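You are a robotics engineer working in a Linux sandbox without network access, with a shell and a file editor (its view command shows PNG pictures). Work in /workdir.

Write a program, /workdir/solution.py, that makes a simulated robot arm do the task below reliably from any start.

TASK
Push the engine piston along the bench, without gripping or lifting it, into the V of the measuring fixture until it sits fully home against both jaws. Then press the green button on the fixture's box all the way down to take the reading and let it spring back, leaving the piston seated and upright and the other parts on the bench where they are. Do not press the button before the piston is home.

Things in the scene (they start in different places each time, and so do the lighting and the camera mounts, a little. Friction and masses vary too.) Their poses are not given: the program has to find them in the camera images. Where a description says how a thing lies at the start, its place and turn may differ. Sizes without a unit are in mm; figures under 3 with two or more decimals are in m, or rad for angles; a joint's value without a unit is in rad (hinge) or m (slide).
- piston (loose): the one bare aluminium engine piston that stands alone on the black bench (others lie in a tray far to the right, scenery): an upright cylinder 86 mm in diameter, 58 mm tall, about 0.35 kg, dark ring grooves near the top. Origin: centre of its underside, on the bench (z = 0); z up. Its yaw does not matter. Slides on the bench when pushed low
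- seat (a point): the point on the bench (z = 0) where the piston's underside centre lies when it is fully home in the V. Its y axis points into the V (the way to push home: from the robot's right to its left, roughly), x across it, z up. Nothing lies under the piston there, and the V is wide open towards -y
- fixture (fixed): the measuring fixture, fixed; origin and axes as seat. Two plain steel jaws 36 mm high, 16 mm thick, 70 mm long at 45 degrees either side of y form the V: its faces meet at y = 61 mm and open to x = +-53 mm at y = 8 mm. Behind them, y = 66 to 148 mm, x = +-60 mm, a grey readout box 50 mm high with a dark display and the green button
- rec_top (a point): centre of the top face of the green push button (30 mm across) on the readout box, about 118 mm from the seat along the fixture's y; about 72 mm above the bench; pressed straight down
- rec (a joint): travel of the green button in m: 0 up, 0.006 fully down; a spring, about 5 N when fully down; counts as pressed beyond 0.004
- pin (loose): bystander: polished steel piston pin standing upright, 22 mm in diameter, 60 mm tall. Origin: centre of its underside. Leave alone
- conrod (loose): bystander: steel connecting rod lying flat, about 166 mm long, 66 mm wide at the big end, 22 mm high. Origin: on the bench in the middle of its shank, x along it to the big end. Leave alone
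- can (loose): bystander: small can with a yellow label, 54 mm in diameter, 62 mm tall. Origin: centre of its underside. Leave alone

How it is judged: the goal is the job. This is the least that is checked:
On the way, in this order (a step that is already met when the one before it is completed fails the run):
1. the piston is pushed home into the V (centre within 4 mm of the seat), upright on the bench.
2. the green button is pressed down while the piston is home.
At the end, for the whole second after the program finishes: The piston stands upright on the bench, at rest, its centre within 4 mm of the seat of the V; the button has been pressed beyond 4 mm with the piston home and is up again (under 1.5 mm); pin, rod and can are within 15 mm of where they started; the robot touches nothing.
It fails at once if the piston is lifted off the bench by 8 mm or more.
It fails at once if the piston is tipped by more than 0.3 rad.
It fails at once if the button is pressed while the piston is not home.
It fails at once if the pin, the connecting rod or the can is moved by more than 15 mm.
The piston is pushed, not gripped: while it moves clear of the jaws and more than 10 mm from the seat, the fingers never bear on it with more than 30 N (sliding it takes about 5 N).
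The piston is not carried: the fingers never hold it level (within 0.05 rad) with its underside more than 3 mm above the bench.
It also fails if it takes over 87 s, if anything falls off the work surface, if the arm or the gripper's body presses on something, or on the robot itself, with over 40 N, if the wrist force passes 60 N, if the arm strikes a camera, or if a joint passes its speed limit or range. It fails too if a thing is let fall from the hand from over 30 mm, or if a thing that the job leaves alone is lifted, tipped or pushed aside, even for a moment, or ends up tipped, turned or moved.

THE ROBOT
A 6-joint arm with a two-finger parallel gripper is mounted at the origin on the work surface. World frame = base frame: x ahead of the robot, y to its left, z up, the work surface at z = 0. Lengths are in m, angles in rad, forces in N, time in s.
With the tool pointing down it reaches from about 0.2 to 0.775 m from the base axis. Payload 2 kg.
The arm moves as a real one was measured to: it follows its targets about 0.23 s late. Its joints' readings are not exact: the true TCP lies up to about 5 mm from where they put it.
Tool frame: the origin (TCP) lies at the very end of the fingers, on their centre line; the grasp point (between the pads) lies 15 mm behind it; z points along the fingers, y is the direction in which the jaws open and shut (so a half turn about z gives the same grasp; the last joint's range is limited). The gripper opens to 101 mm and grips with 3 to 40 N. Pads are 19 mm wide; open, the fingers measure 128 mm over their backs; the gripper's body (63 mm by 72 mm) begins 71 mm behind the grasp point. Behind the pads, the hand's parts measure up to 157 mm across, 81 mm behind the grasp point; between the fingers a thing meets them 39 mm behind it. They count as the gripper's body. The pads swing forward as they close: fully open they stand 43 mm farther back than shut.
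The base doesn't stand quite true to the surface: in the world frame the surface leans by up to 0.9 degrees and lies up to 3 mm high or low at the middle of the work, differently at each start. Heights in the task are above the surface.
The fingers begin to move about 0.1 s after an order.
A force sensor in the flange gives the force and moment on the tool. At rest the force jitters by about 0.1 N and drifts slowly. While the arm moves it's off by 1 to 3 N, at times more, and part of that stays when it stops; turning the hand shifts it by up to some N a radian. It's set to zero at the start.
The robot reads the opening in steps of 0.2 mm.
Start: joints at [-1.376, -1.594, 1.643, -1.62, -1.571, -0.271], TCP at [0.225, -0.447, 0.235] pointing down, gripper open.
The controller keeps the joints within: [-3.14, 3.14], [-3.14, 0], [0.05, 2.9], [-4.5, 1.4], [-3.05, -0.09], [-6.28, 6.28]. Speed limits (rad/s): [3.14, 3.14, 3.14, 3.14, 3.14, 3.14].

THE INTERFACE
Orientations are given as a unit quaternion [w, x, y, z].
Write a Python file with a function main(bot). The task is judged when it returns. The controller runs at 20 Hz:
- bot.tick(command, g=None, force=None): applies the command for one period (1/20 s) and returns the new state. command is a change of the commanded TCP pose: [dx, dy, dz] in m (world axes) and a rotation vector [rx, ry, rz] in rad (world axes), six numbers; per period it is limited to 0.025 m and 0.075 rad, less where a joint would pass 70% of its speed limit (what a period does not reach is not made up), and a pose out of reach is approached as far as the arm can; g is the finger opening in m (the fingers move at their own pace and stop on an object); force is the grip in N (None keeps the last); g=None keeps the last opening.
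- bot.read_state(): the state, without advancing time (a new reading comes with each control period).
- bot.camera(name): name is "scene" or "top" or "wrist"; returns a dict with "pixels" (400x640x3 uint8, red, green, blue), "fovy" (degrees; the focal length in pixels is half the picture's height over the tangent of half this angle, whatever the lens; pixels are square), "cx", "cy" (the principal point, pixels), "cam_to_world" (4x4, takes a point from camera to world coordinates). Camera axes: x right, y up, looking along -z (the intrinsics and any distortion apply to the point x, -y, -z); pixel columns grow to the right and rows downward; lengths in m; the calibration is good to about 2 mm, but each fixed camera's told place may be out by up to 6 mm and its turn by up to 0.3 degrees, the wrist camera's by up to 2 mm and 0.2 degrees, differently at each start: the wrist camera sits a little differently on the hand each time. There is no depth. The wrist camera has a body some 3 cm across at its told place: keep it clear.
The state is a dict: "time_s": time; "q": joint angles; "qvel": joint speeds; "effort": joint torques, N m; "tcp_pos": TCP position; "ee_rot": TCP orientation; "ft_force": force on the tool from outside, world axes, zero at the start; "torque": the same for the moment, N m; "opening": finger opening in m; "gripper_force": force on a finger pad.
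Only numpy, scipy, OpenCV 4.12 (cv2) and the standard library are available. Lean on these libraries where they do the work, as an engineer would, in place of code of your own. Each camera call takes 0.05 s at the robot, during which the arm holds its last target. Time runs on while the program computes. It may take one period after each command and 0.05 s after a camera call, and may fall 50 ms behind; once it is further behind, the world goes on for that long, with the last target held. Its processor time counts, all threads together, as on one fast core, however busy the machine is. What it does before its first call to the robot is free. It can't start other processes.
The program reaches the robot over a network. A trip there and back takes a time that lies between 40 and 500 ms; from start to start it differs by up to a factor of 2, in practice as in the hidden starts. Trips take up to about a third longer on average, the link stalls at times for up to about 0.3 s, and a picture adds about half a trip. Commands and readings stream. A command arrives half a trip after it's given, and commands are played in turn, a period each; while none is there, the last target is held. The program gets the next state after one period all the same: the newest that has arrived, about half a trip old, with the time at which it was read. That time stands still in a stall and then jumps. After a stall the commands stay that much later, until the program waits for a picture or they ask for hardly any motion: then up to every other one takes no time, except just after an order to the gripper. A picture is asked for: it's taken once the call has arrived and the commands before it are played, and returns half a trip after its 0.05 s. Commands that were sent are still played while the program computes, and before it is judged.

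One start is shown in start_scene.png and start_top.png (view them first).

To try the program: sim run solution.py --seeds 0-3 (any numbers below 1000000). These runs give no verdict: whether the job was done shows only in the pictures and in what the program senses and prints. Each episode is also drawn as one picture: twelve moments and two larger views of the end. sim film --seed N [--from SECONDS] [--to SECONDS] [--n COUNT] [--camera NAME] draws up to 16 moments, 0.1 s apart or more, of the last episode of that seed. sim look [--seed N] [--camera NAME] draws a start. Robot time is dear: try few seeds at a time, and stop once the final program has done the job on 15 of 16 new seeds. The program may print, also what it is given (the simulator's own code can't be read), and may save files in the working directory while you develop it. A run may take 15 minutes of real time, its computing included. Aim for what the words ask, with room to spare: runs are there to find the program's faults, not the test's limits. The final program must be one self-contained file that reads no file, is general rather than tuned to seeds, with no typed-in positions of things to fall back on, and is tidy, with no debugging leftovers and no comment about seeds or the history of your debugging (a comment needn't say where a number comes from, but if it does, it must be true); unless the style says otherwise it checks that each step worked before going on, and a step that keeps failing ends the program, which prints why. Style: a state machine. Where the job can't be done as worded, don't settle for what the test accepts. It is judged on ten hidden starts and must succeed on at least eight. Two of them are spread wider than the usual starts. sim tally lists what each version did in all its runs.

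View /workdir/start_scene.png

View /workdir/start_top.png

```bash
cd /workdir; ls -la; sim --help; sim run --help; sim look --help; sim film --help; nproc; python3 -c "import cv2,scipy;print(cv2.__version__,scipy.__version__)"
```

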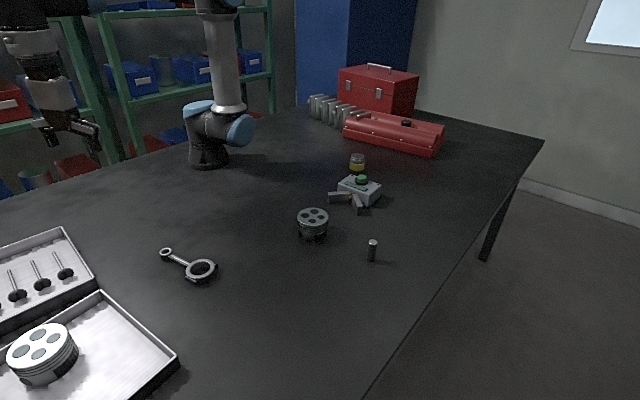

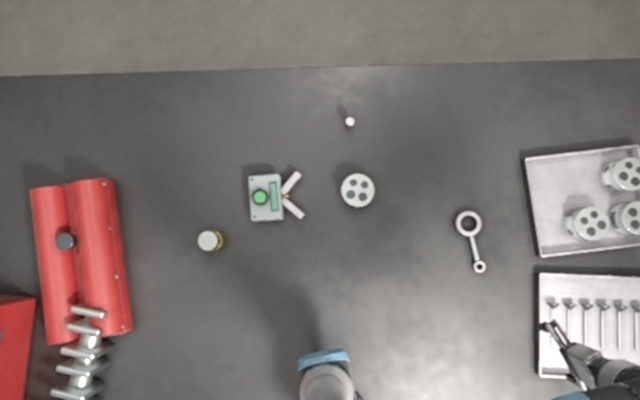

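```text
total 684
drwxr-xr-x  3 agent agent   4096 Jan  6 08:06 .
drwxr-xr-x 23 root  root    4096 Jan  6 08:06 ..
drwxr-xr-x  2 agent agent   4096 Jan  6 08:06 pics
-rw-r--r--  1 agent agent 381320 Jan  1  1970 start_scene.png
-rw-r--r--  1 agent agent 299420 Jan  1  1970 start_top.png
usage: sim [-h] {run,look,film,tally} ...

positional arguments:
  {run,look,film,tally}

options:
  -h, --help            show this help message and exit
usage: sim run [-h] [--seeds SEEDS] [--film] program

positional arguments:
  program

options:
  -h, --help     show this help message and exit
  --seeds SEEDS
  --film
usage: sim look [-h] [--seed SEED] [--camera CAMERA]

options:
  -h, --help       show this help message and exit
  --seed SEED
  --camera CAMERA
usage: sim film [-h] [--seed SEED] [--from START] [--to STOP] [--n N]
                [--camera CAMERA]

options:
  -h, --help       show this help message and exit
  --seed SEED
  --from START
  --to STOP
  --n N
  --camera CAMERA
4
4.12.0 1.16.1
```

```bash
cd /workdir; for s in 0 1 2 3 4 5 6 7 8 9 10 11; do sim look --seed $s --camera top; done; sim look --seed 0 --camera wrist; ls pics
```

```text
picture: /workdir/pics/look_1.png
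picture: /workdir/pics/look_2.png
picture: /workdir/pics/look_3.png
picture: /workdir/pics/look_4.png
picture: /workdir/pics/look_5.png
picture: /workdir/pics/look_6.png
picture: /workdir/pics/look_7.png
picture: /workdir/pics/look_8.png
picture: /workdir/pics/look_9.png
picture: /workdir/pics/look_10.png
picture: /workdir/pics/look_11.png
picture: /workdir/pics/look_12.png
picture: /workdir/pics/look_13.png
look_1.png
look_10.png
look_11.png
look_12.png
look_13.png
look_2.png
look_3.png
look_4.png
look_5.png
look_6.png
look_7.png
look_8.png
look_9.png
```

```bash
cd /workdir; python3 -c "
import cv2,numpy as np
im=[cv2.imread(f'pics/look_{i}.png') for i in range(1,13)]
print(im[0].shape)
cv2.imwrite('m.png',np.vstack([np.hstack(im[i:i+3]) for i in range(0,12,3)]))"
```

View /workdir/m.png

View /workdir/pics/look_13.png

```text
(400, 640, 3)
```

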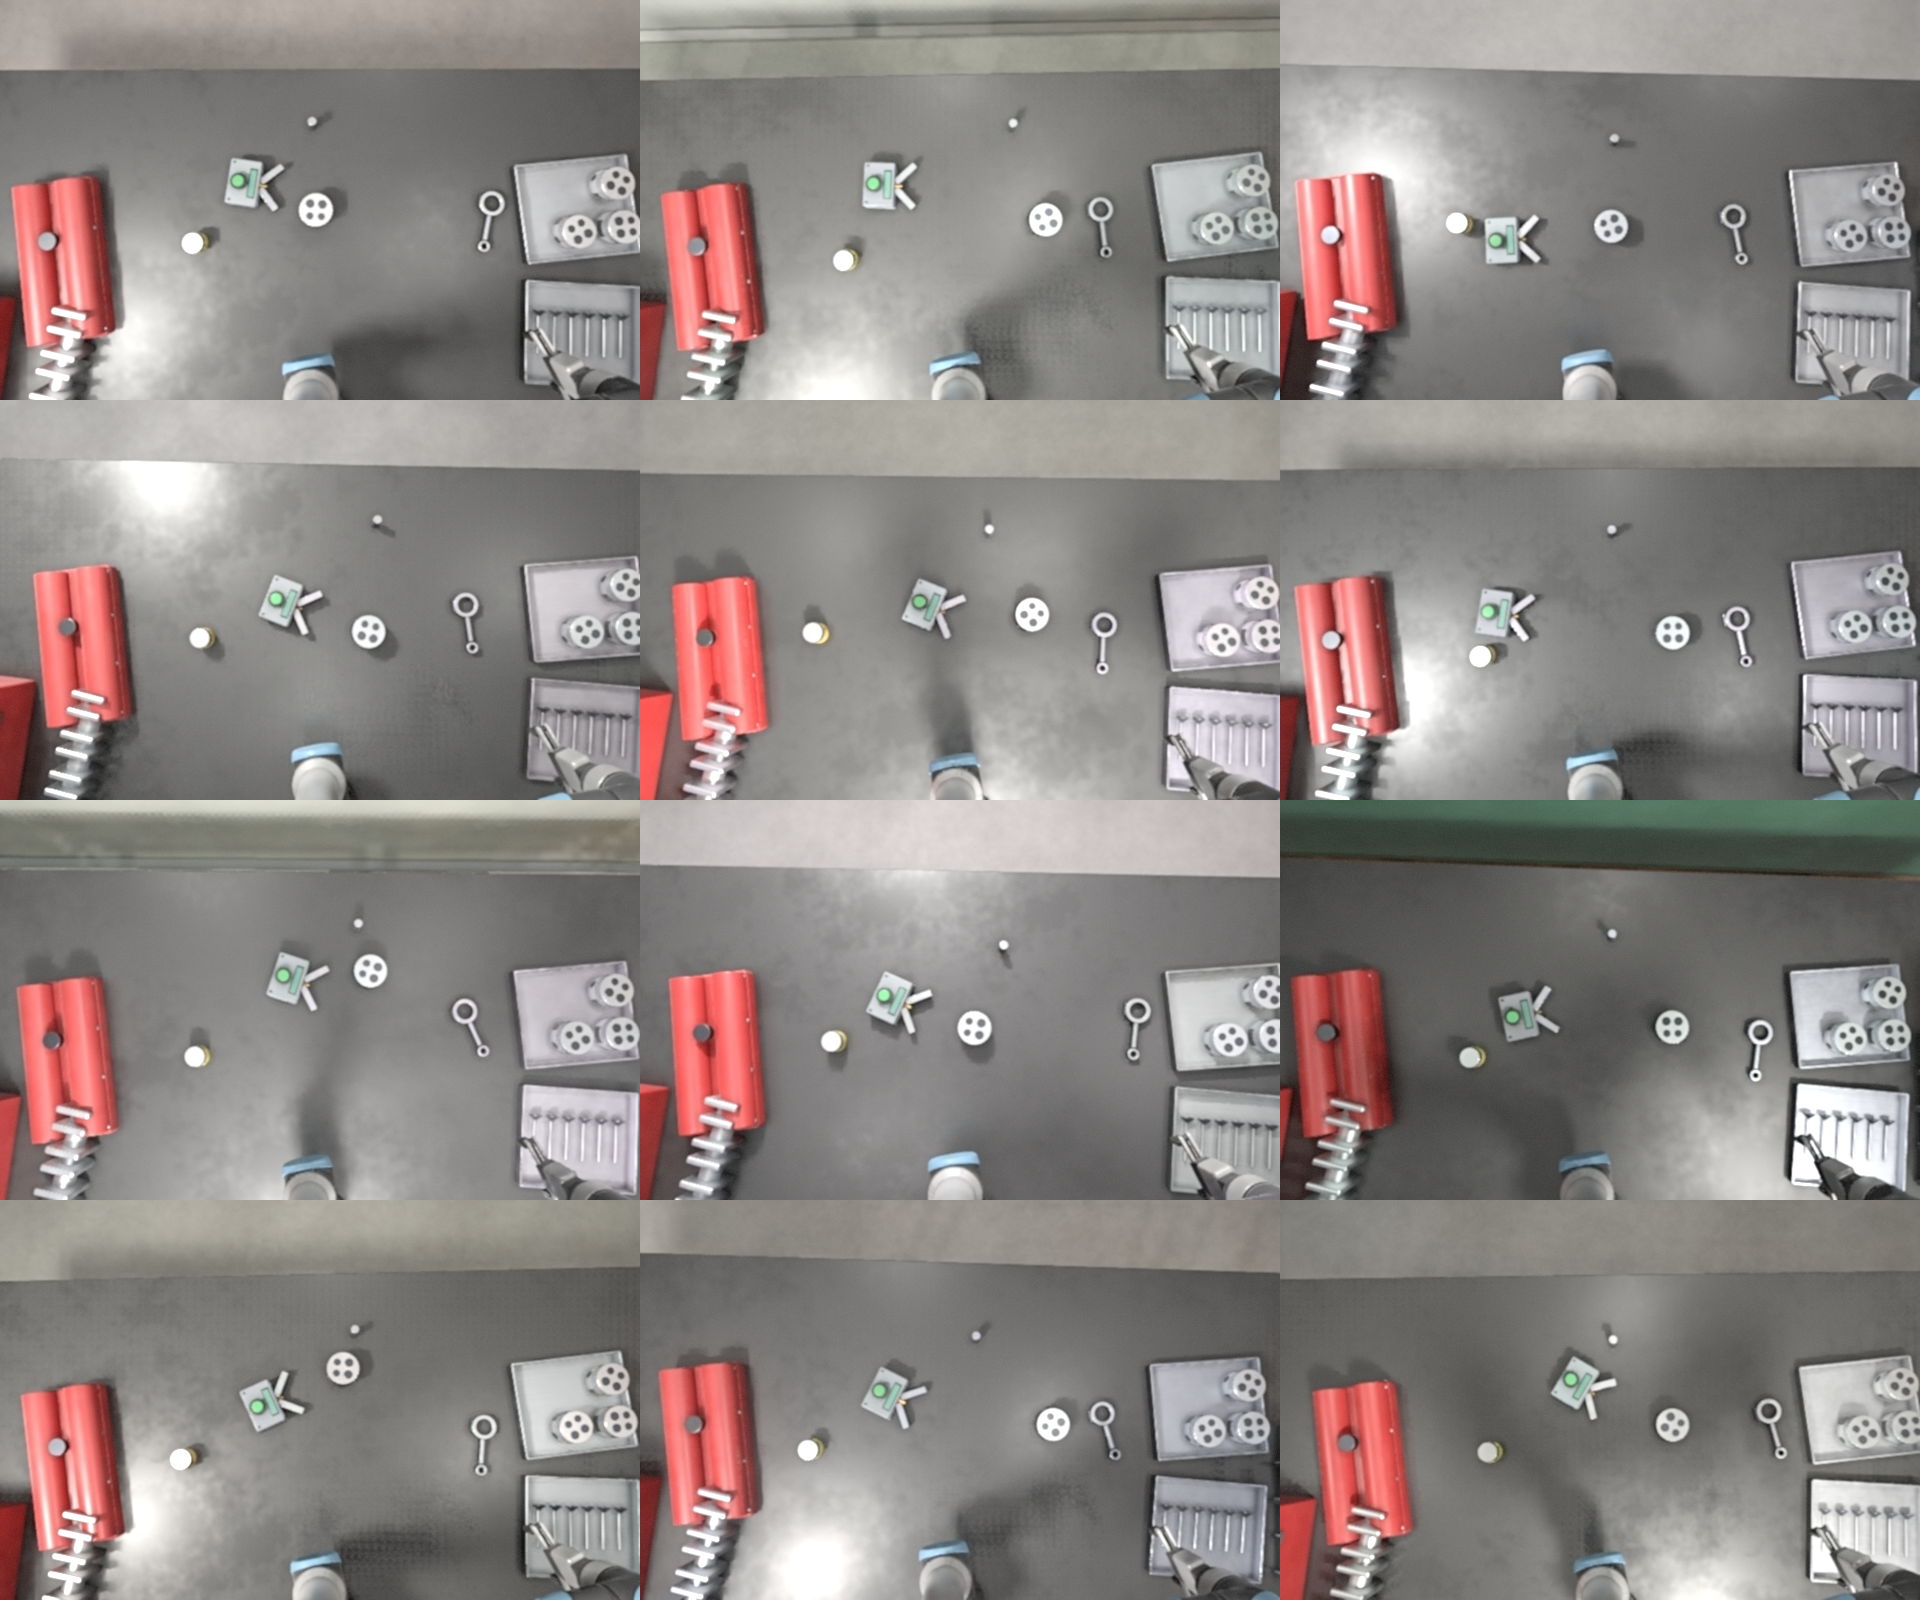

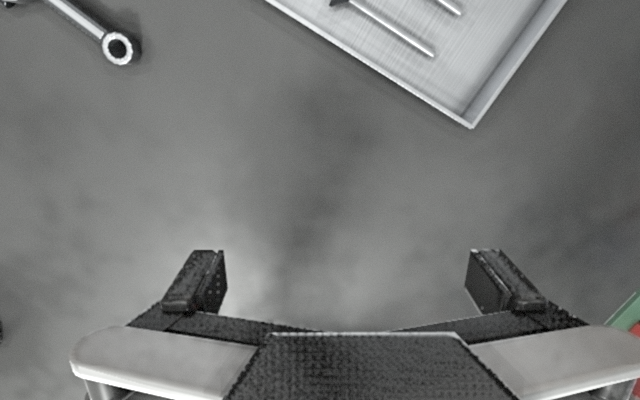

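```bash
cd /workdir; mkdir -p dev; cat > dev/probe0.py <<'E'
import numpy as np, pickle, time
def main(bot):
    np.set_printoptions(precision=4,suppress=True)
    s=bot.read_state(); print(s)
    d={}
    for n in ("top","scene","wrist"):
        c=bot.camera(n); d[n]=c
        print(n,{k:v for k,v in c.items() if k!='pixels'}, bot.read_state()['time_s'])
    d['s']=s
    pickle.dump(d,open(f'/workdir/dev/p0_{time.time_ns()}.pkl','wb'))
E
sim run dev/probe0.py --seeds 0-1; ls dev
```

```text
seed 0: ran (2.23 s)
  peaks (forces smoothed over 0.04 s; joint_speed as a share of its limit): {'wrist_N': 0.02, 'joint_speed': 0.0}
  printed:
    {'time_s': 0.0, 'q': array([-1.3763, -1.5939,  1.6434, -1.6203, -1.5708, -0.2714]), 'qvel': array([ 0.0006, -0.0004, -0.0008, -0.0002, -0.0007, -0.0001]), 'effort': array([ -0.1503, -21.3447, -22.5233,  -2.4132,  -0.0057,   0.0028]), 'tcp_pos': array([ 0.2246, -0.4467,  0.235 ]), 'ee_rot': array([-0.    ,  0.8512, -0.5248, -0.    ]), 'ft_force': array([0., 0., 0.]), 'torque': array([-0.0001, -0.0008,  0.0005]), 'gripper_force': 0.0, 'opening': 0.10086800000000001}
    top {'fovy': 48.768162780044754, 'cx': 319.7866420753407, 'cy': 201.42740087834184, 'cam_to_world': array([[-0.0074,  0.9968, -0.0802,  0.4806],
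           [-1.    , -0.0078, -0.0056,  0.0019],
           [-0.0062,  0.0802,  0.9968,  1.2113],
           [ 0.    ,  0.    ,  0.    ,  1.    ]])} 0.2167
    scene {'fovy': 61.992587565600154, 'cx': 320.7537373727279, 'cy': 198.64851085055793, 'cam_to_world': array([[ 0.7824, -0.3434,  0.5196,  1.0662],
           [ 0.6227,  0.4226, -0.6585, -0.6187],
           [ 0.0065,  0.8387,  0.5445,  0.5992],
           [ 0.    ,  0.    ,  0.    ,  1.    ]])} 0.5583
    wrist {'fovy': 57.879552619769385, 'cx': 320.1023392302653, 'cy': 196.12063175351474, 'cam_to_world': array([[-0.8935,  0.417 ,  0.1668,  0.2718],
           [-0.4491, -0.8295, -0.3321, -0.5176],
           [-0.0001, -0.3717,  0.9284,  0.4107],
           [ 0.    ,  0.    ,  0.    ,  1.    ]])} 0.85
seed 1: ran (2.37 s)
  peaks (forces smoothed over 0.04 s; joint_speed as a share of its limit): {'wrist_N': 0.03, 'joint_speed': 0.0}
  printed:
    {'time_s': 0.0, 'q': array([-1.3763, -1.5939,  1.6434, -1.6203, -1.5708, -0.2713]), 'qvel': array([-0.0005,  0.0004, -0.0015,  0.0004,  0.0012,  0.0007]), 'effort': array([  0.2561, -21.6296, -22.5002,  -2.4006,   0.0254,   0.0064]), 'tcp_pos': array([ 0.2246, -0.4467,  0.235 ]), 'ee_rot': array([-0.    ,  0.8512, -0.5248,  0.    ]), 'ft_force': array([0., 0., 0.]), 'torque': array([0.0098, 0.0065, 0.0037]), 'gripper_force': 0.0, 'opening': 0.10086800000000001}
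    top {'fovy': 48.768162780044754, 'cx': 319.7866420753407, 'cy': 201.42740087834184, 'cam_to_world': array([[-0.0201,  0.9968, -0.0778,  0.4781],
           [-0.9998, -0.0202,  0.0001,  0.0236],
           [-0.0014,  0.0778,  0.997 ,  1.2308],
           [ 0.    ,  0.    ,  0.    ,  1.    ]])} 0.25
    scene {'fovy': 61.992587565600154, 'cx': 320.7537373727279, 'cy': 198.64851085055793, 'cam_to_world': array([[ 0.7917, -0.3086,  0.5272,  1.0757],
           [ 0.6109,  0.4034, -0.6813, -0.6346],
           [-0.0024,  0.8614,  0.5079,  0.5577],
           [ 0.    ,  0.    ,  0.    ,  1.    ]])} 0.5833
    wrist {'fovy': 57.879552619769385, 'cx': 320.1023392302653, 'cy': 196.12063175351474, 'cam_to_world': array([[-0.8935,  0.417 ,  0.1668,  0.2718],
           [-0.4491, -0.8295, -0.3321, -0.5176],
           [-0.0001, -0.3717,  0.9284,  0.4107],
           [ 0.    ,  0.    ,  0.    ,  1.    ]])} 0.9667
2 run
p0_1799222862096080523.pkl
p0_1799222862135083051.pkl
probe0.py
```

```bash
cd /workdir; mkdir -p dev/looks; for i in $(seq 1 12); do cp pics/look_$i.png dev/looks/top_$((i-1)).png; done
for s in $(seq 12 59); do p=$(sim look --seed $s --camera top | awk '{print $2}'); mv $p dev/looks/top_$s.png; done
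python3 -c "
import cv2,numpy as np
im=[cv2.imread(f'dev/looks/top_{i}.png')[80:310,150:540] for i in range(12,60)]
cv2.imwrite('m.png',np.vstack([np.hstack(im[i:i+5]) for i in range(0,45,5)]))
im=[cv2.resize(cv2.imread(f'dev/looks/top_{i}.png')[100:280,170:420],None,fx=4,fy=4,interpolation=cv2.INTER_CUBIC) for i in (0,3,6,11)]
cv2.imwrite('m2.png',np.vstack([np.hstack(im[i:i+2]) for i in (0,2)]))"
```

View /workdir/m.png

View /workdir/m2.png

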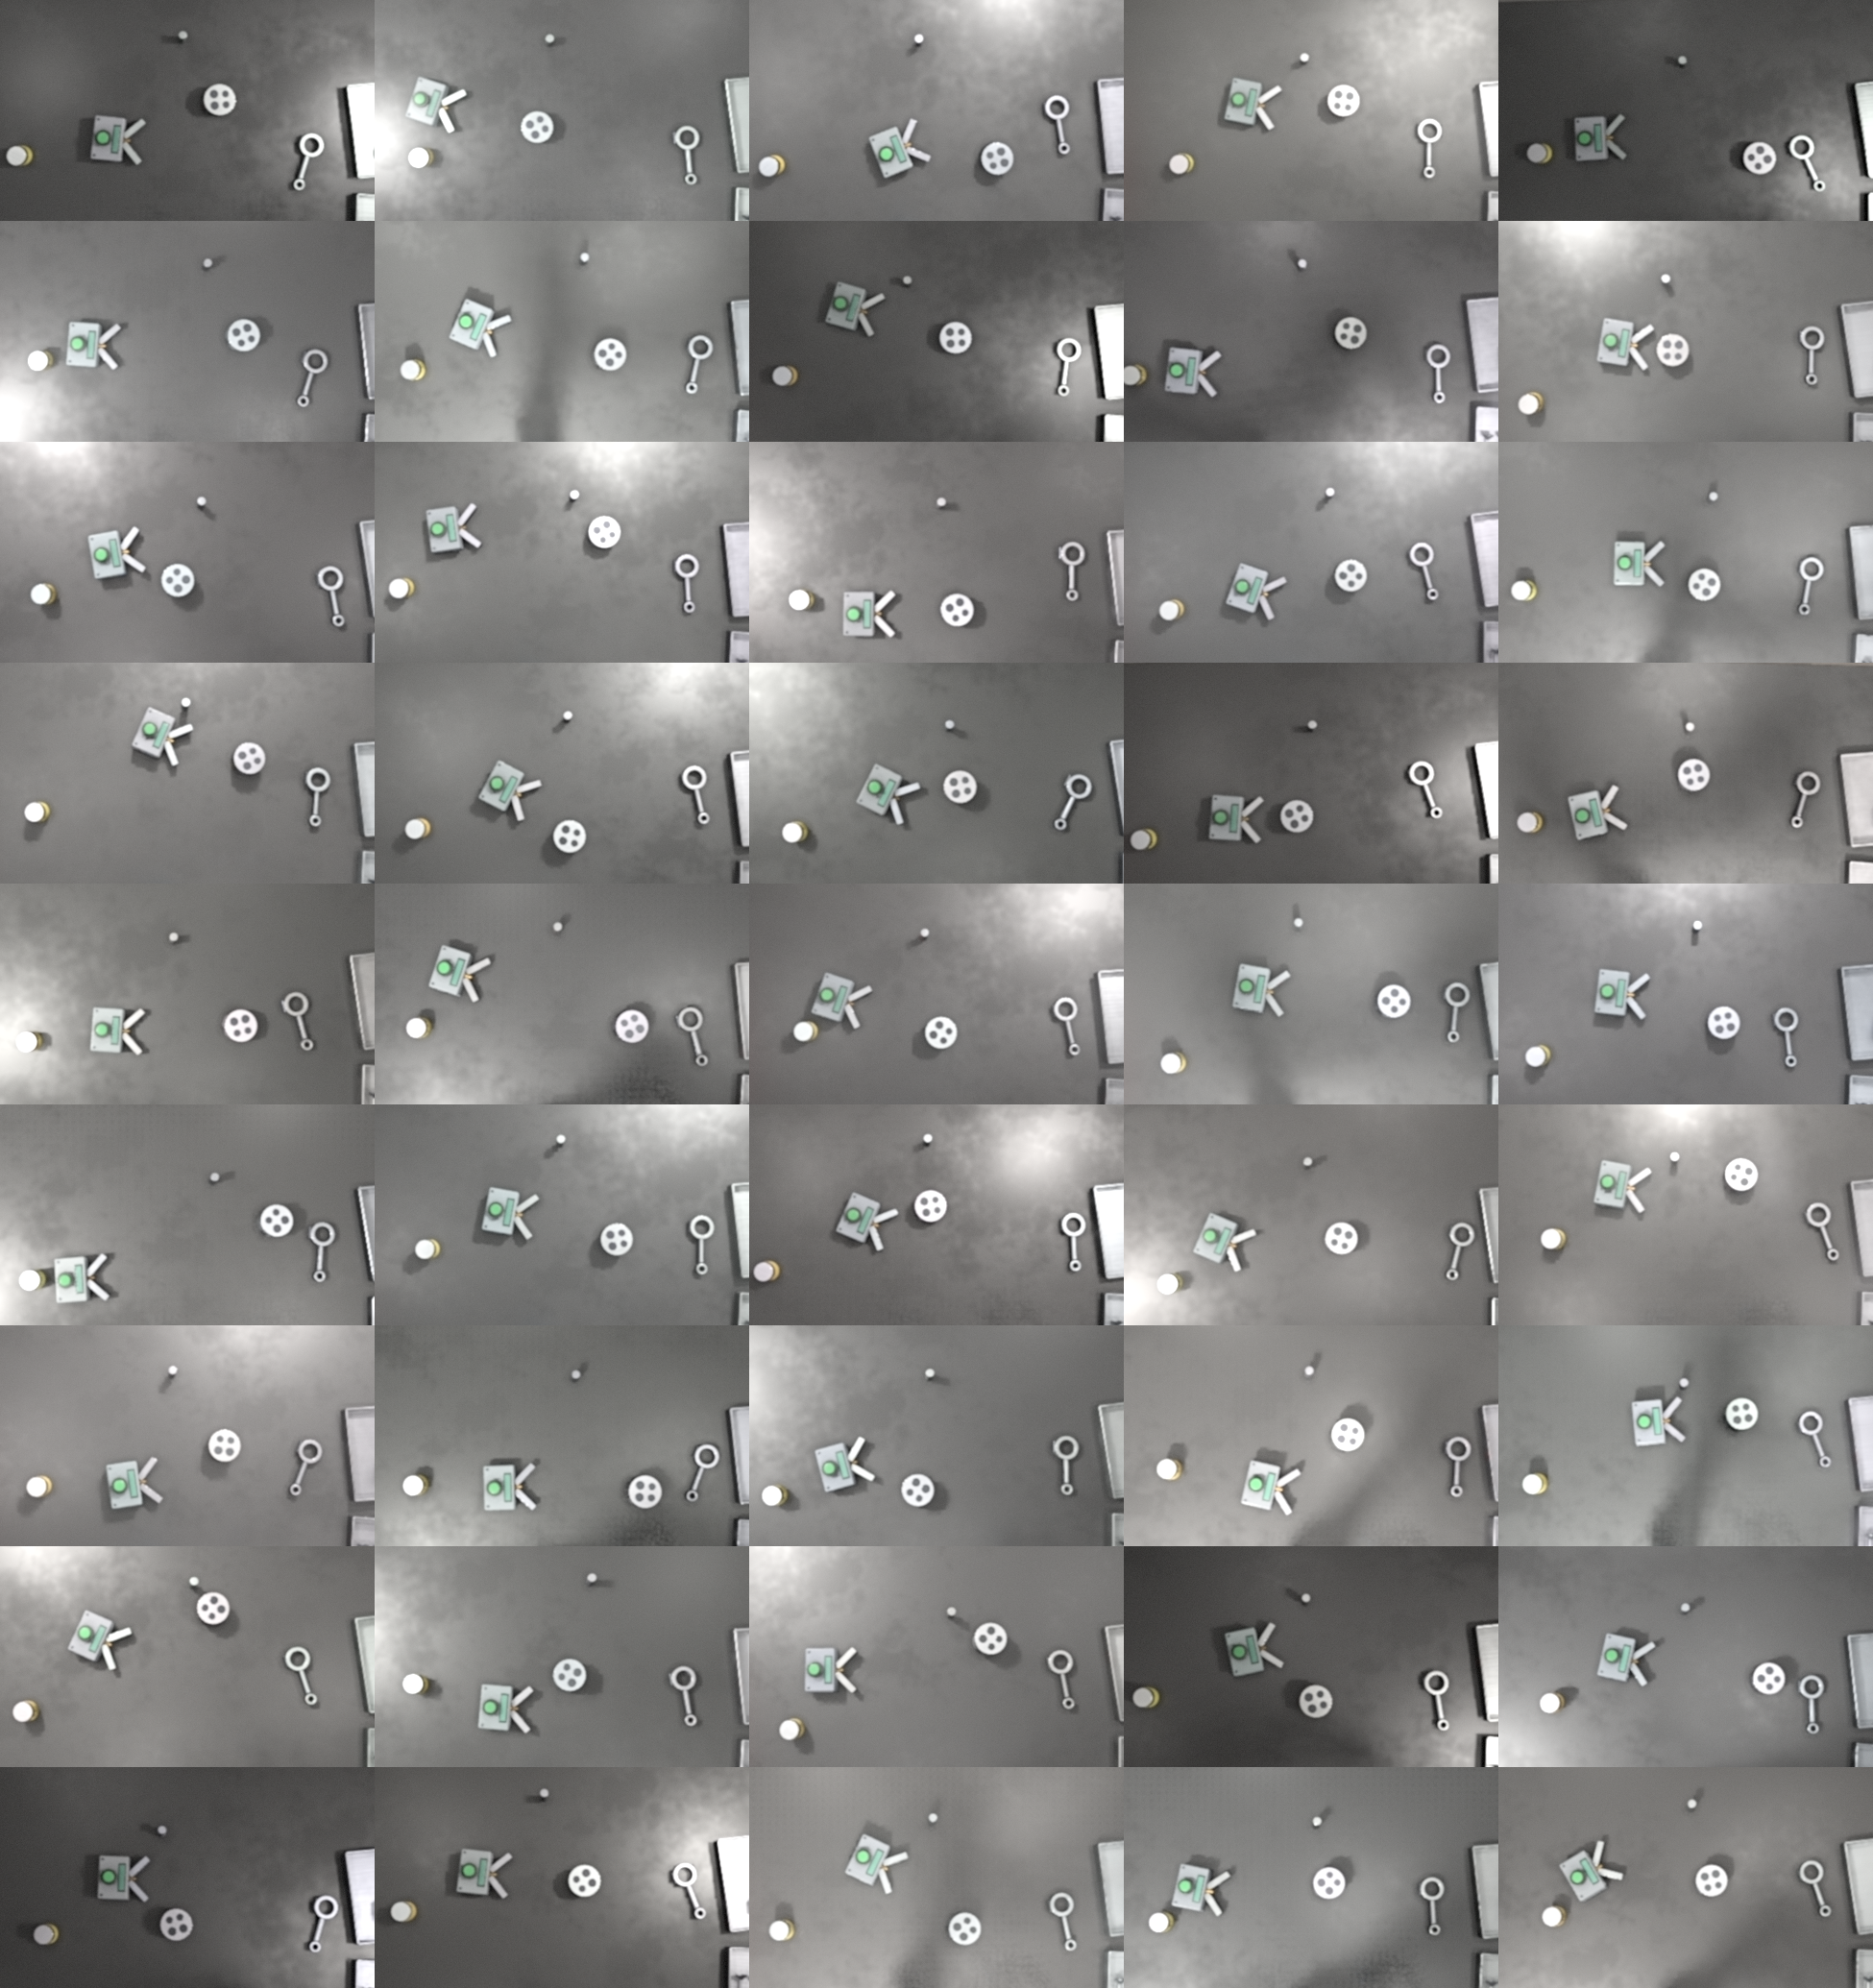

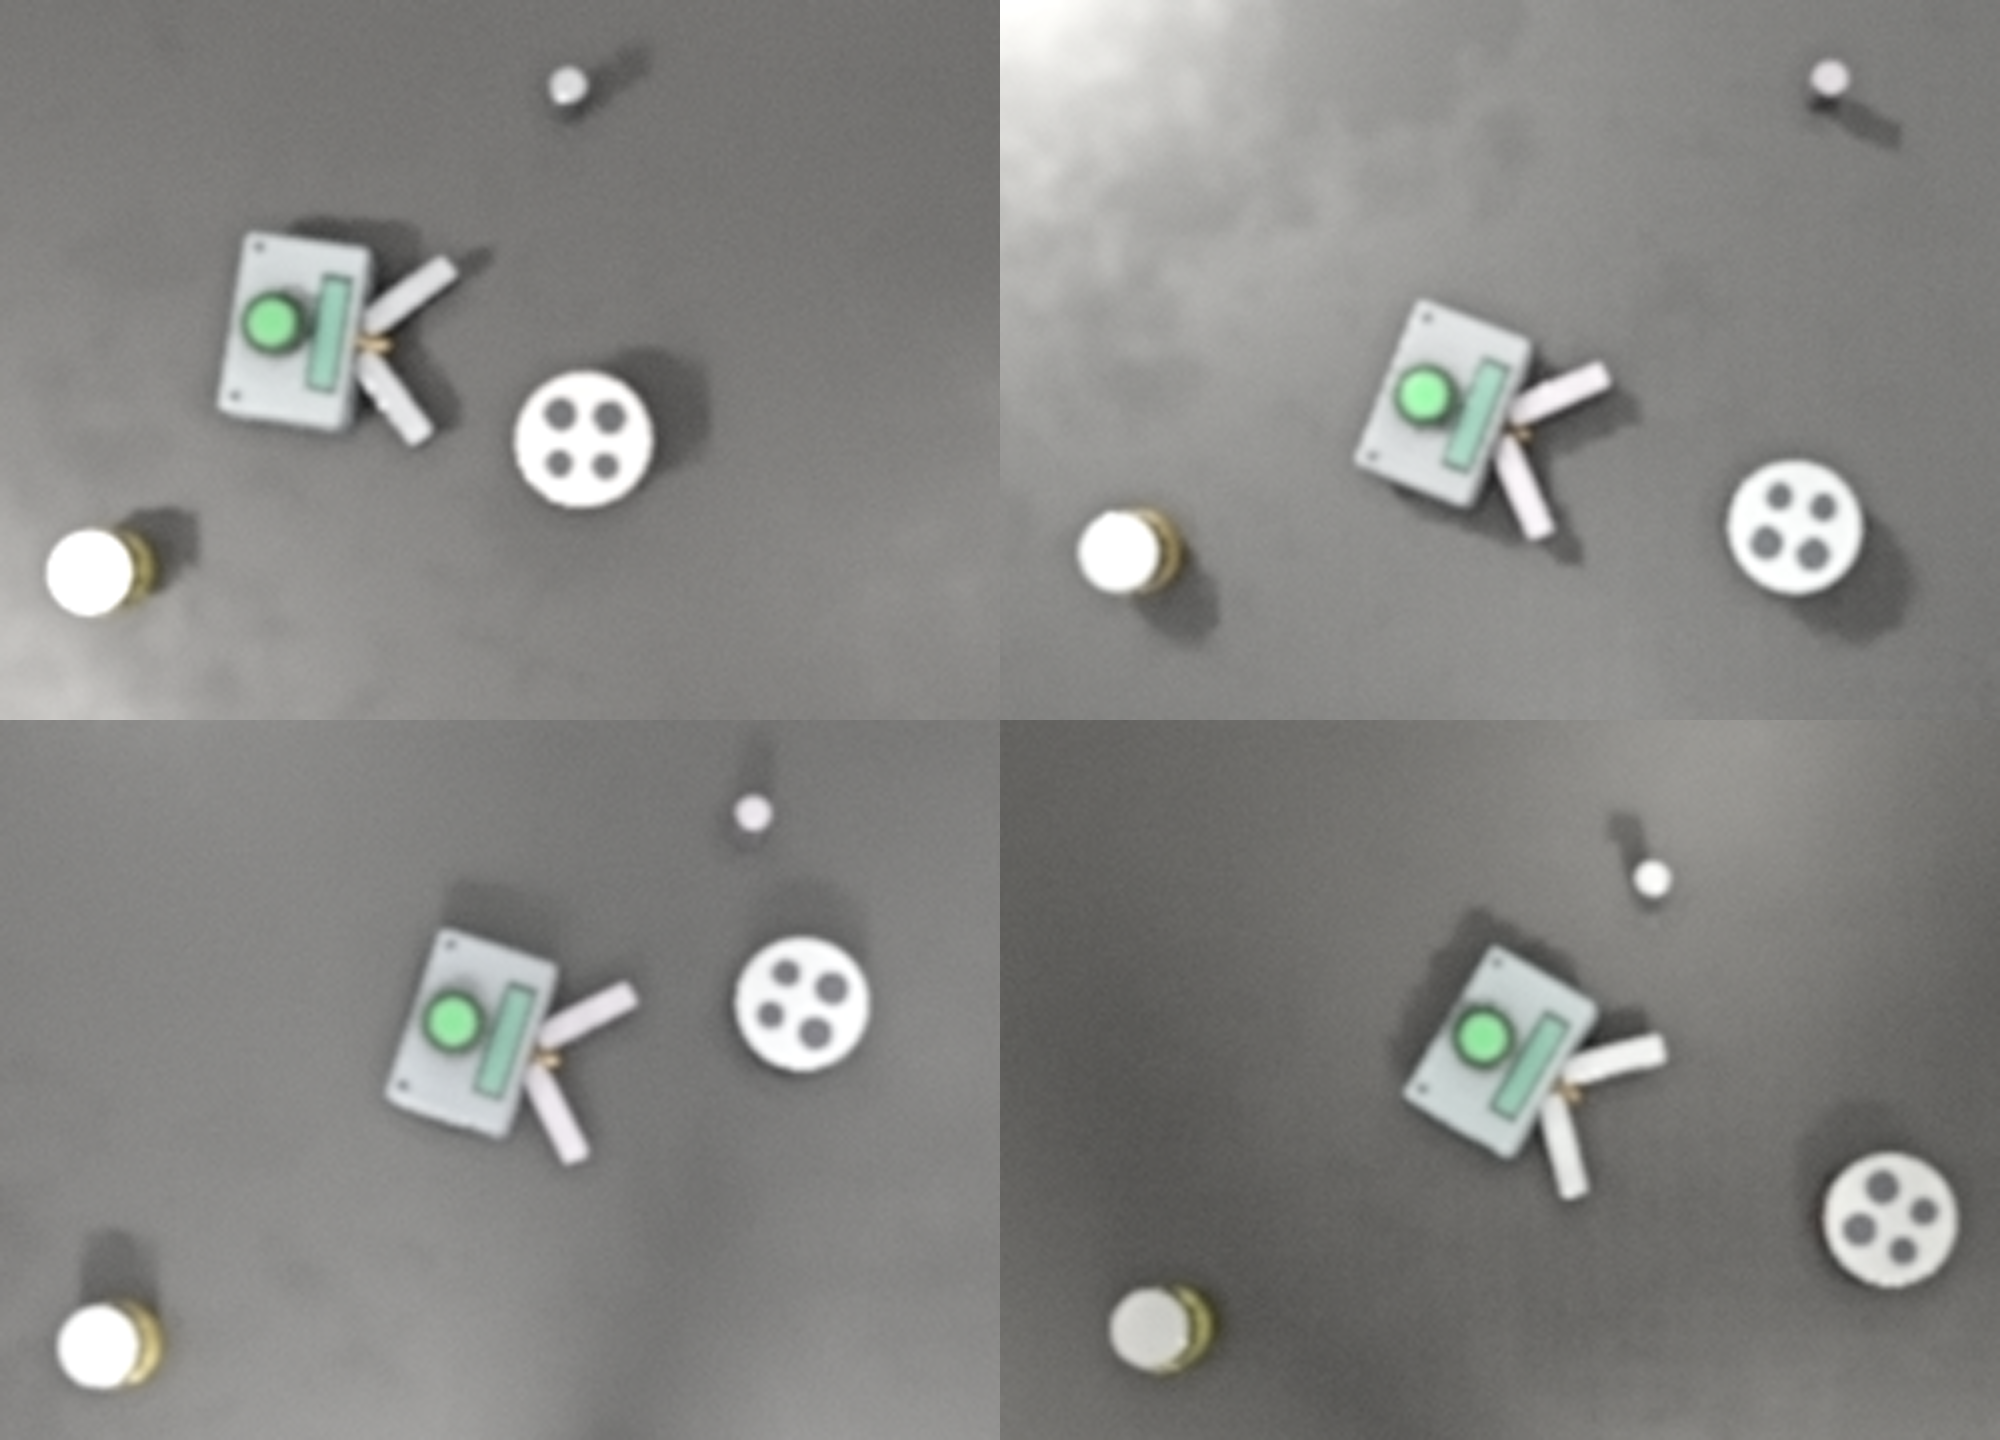

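```bash
cd /workdir; cat > dev/probe1.py <<'E'
import numpy as np, pickle
from scipy.spatial.transform import Rotation as Ro
def bp(c,u,v,z):
    f=200/np.tan(np.radians(c['fovy'])/2);T=c['cam_to_world']
    d=T[:3,:3]@np.array([(u-c['cx'])/f,-(v-c['cy'])/f,-1]);return T[:3,3]+d*(z-T[2,3])/d[2]
def down(yaw): return Ro.from_euler('z',yaw)*Ro.from_euler('x',np.pi)
def main(bot):
    np.set_printoptions(precision=4,suppress=True)
    s=bot.read_state(); P=s['tcp_pos'].copy(); R=Ro.from_quat(np.roll(s['ee_rot'],-1))
    log=[];pics={}
    def tick(c,**k):
        s=bot.tick(c,**k);log.append((P.copy(),s));return s
    def move(p,yaw,T,**k):
        nonlocal P,R
        n=int(T*20);p0=P.copy();rv=(down(yaw)*R.inv()).as_rotvec();u0=0
        for i in range(1,n+1):
            t=i/n;u=t*t*(3-2*t);d=(np.array(p)-p0)*(u-u0);P=P+d
            tick(np.r_[d,rv*(u-u0)],**k);u0=u
        R=down(yaw)
    def wait(T,**k):
        for i in range(int(T*20)): s=tick(np.zeros(6),**k)
        return s
    def snap(name,cams=('wrist',)):
        for c in cams: pics[name+'_'+c]=bot.camera(c)
        s=bot.read_state();pics[name+'_s']=s
        print(name,s['time_s'],s['tcp_pos'],s['tcp_pos']-P,s['opening'],s['ft_force'],s['q'])
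    snap('start',('top','wrist'))
    c=pics['start_top'];pis=bp(c,315,209,.058);btn=bp(c,238,181,.072);print(pis,btn)
    d=(btn-pis)[:2];yaw=np.arctan2(d[1],d[0]);d/=np.linalg.norm(d);print(yaw)
    move([.45,-.3,.2],0,2.5);wait(.7);snap('open',('wrist','scene'))
    wait(1,g=.045,force=40);snap('half',('wrist','scene'))
    move([*(pis[:2]-d*.0),.2],yaw,2.5);wait(.7);snap('high',('wrist','scene'))
    move([*(pis[:2]+d*.09),.11],yaw,1.5);wait(.7);snap('fix',('wrist',))
    move([*(pis[:2]-d*.065),.09],yaw,1.5);wait(.7);snap('above',('wrist',))
    move([*(pis[:2]-d*.065),.015],yaw,1.5);wait(.7);snap('low',('wrist','scene'))
    move([*(pis[:2]-d*.01),.015],yaw,3);wait(.7);snap('pushed',('wrist','scene','top'))
    f0=wait(.2)['ft_force']
    for i in range(400):
        P=P+np.r_[d*.0002,0];s=tick(np.r_[d*.0002,0,0,0,0])
        if np.linalg.norm(s['ft_force']-f0)>8:break
    wait(1);snap('contact',('wrist','scene'))
    move([*(P[:2]-d*.015),.015],yaw,.7);move([*P[:2],.11],yaw,1.2);wait(.8,g=0);snap('shut',('wrist','scene'))
    pickle.dump((pics,log),open('/workdir/dev/p1.pkl','wb'))
E
sim run dev/probe1.py --seeds 0
python3 -c "
import pickle,cv2,numpy as np
p,l=pickle.load(open('dev/p1.pkl','rb'))
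im=[p[k]['pixels'][...,::-1] for k in p if k.endswith('wrist')]
cv2.imwrite('m.png',np.vstack([np.hstack(im[i:i+3]) for i in (1,4,7)]))
im=[cv2.resize(p[k]['pixels'][0:280,130:450,::-1],None,fx=2,fy=2,interpolation=cv2.INTER_CUBIC) for k in ['open_scene','half_scene','high_scene','low_scene','contact_scene','shut_scene']]
cv2.imwrite('m2.png',np.vstack([np.hstack(im[i:i+3]) for i in (0,3)]))
"
```

View /workdir/m.png

View /workdir/m2.png

```text
seed 0: ran (37.65 s)
  peaks (forces smoothed over 0.04 s; joint_speed as a share of its limit): {'wrist_N': 14.85, 'joint_speed': 0.12}
  printed:
    start 0.5583 [ 0.2246 -0.4467  0.235 ] [ 0. -0.  0.] 0.10086800000000001 [-0.2571 -0.0838  0.0768] [-1.3763 -1.5939  1.6434 -1.6203 -1.5708 -0.2713]
    [0.5536 0.021  0.058 ] [0.6273 0.2208 0.072 ]
    1.2173820725087845
    open 4.3833 [ 0.45 -0.3   0.2 ] [ 0. -0.  0.] 0.10086800000000001 [-5.6271 -1.7435 -0.5562] [-0.8384 -1.487   1.6226 -1.7065 -1.5708 -0.8383]
    half 6.025 [ 0.45 -0.3   0.2 ] [ 0. -0.  0.] 0.044998 [-5.6401 -1.5915 -0.3713] [-0.8384 -1.487   1.6226 -1.7064 -1.5708 -0.8384]
    high 9.8833 [0.5536 0.021  0.2   ] [-0.  0. -0.] 0.044998 [-5.5962 -8.0116 -0.1785] [-0.2063 -1.4553  1.5875 -1.703  -1.5708 -1.4237]
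    fix 12.4083 [0.5848 0.1055 0.11  ] [ 0. -0.  0.] 0.044998 [-4.9166 -7.1982 -0.4402] [-0.0491 -1.3111  1.6498 -1.9095 -1.5708 -1.2664]
    above 14.95 [ 0.5311 -0.0399  0.09  ] [0. 0. 0.] 0.044998 [-5.1007 -7.0556 -0.5314] [-0.3294 -1.4343  1.8562 -1.9927 -1.5708 -1.5467]
    low 17.7833 [ 0.5311 -0.04    0.015 ] [ 0. -0.  0.] 0.044998 [-4.9832 -7.5197  0.1144] [-0.3294 -1.341   1.9627 -2.1925 -1.5708 -1.5468]
    pushed 22.5583 [0.5502 0.0116 0.0151] [ 0.     -0.0001  0.0001] 0.044998 [-5.6145 -7.7027  0.7325] [-0.2249 -1.3035  1.9129 -2.1803 -1.5709 -1.4422]
    contact 32.95 [0.5628 0.0415 0.0156] [ 0.0009 -0.0021  0.0006] 0.045149 [  0.1044 -21.2993   0.1577] [-0.1641 -1.2756  1.874  -2.1719 -1.5741 -1.3798]
    shut 36.2667 [0.5567 0.0295 0.11  ] [ 0. -0.  0.] -0.0 [-5.4521 -7.5679 -0.3566] [-0.1898 -1.3953  1.7549 -1.9305 -1.5708 -1.4072]
seed 0 drawn, picture: /workdir/pics/film_3_0.png
1 run
```

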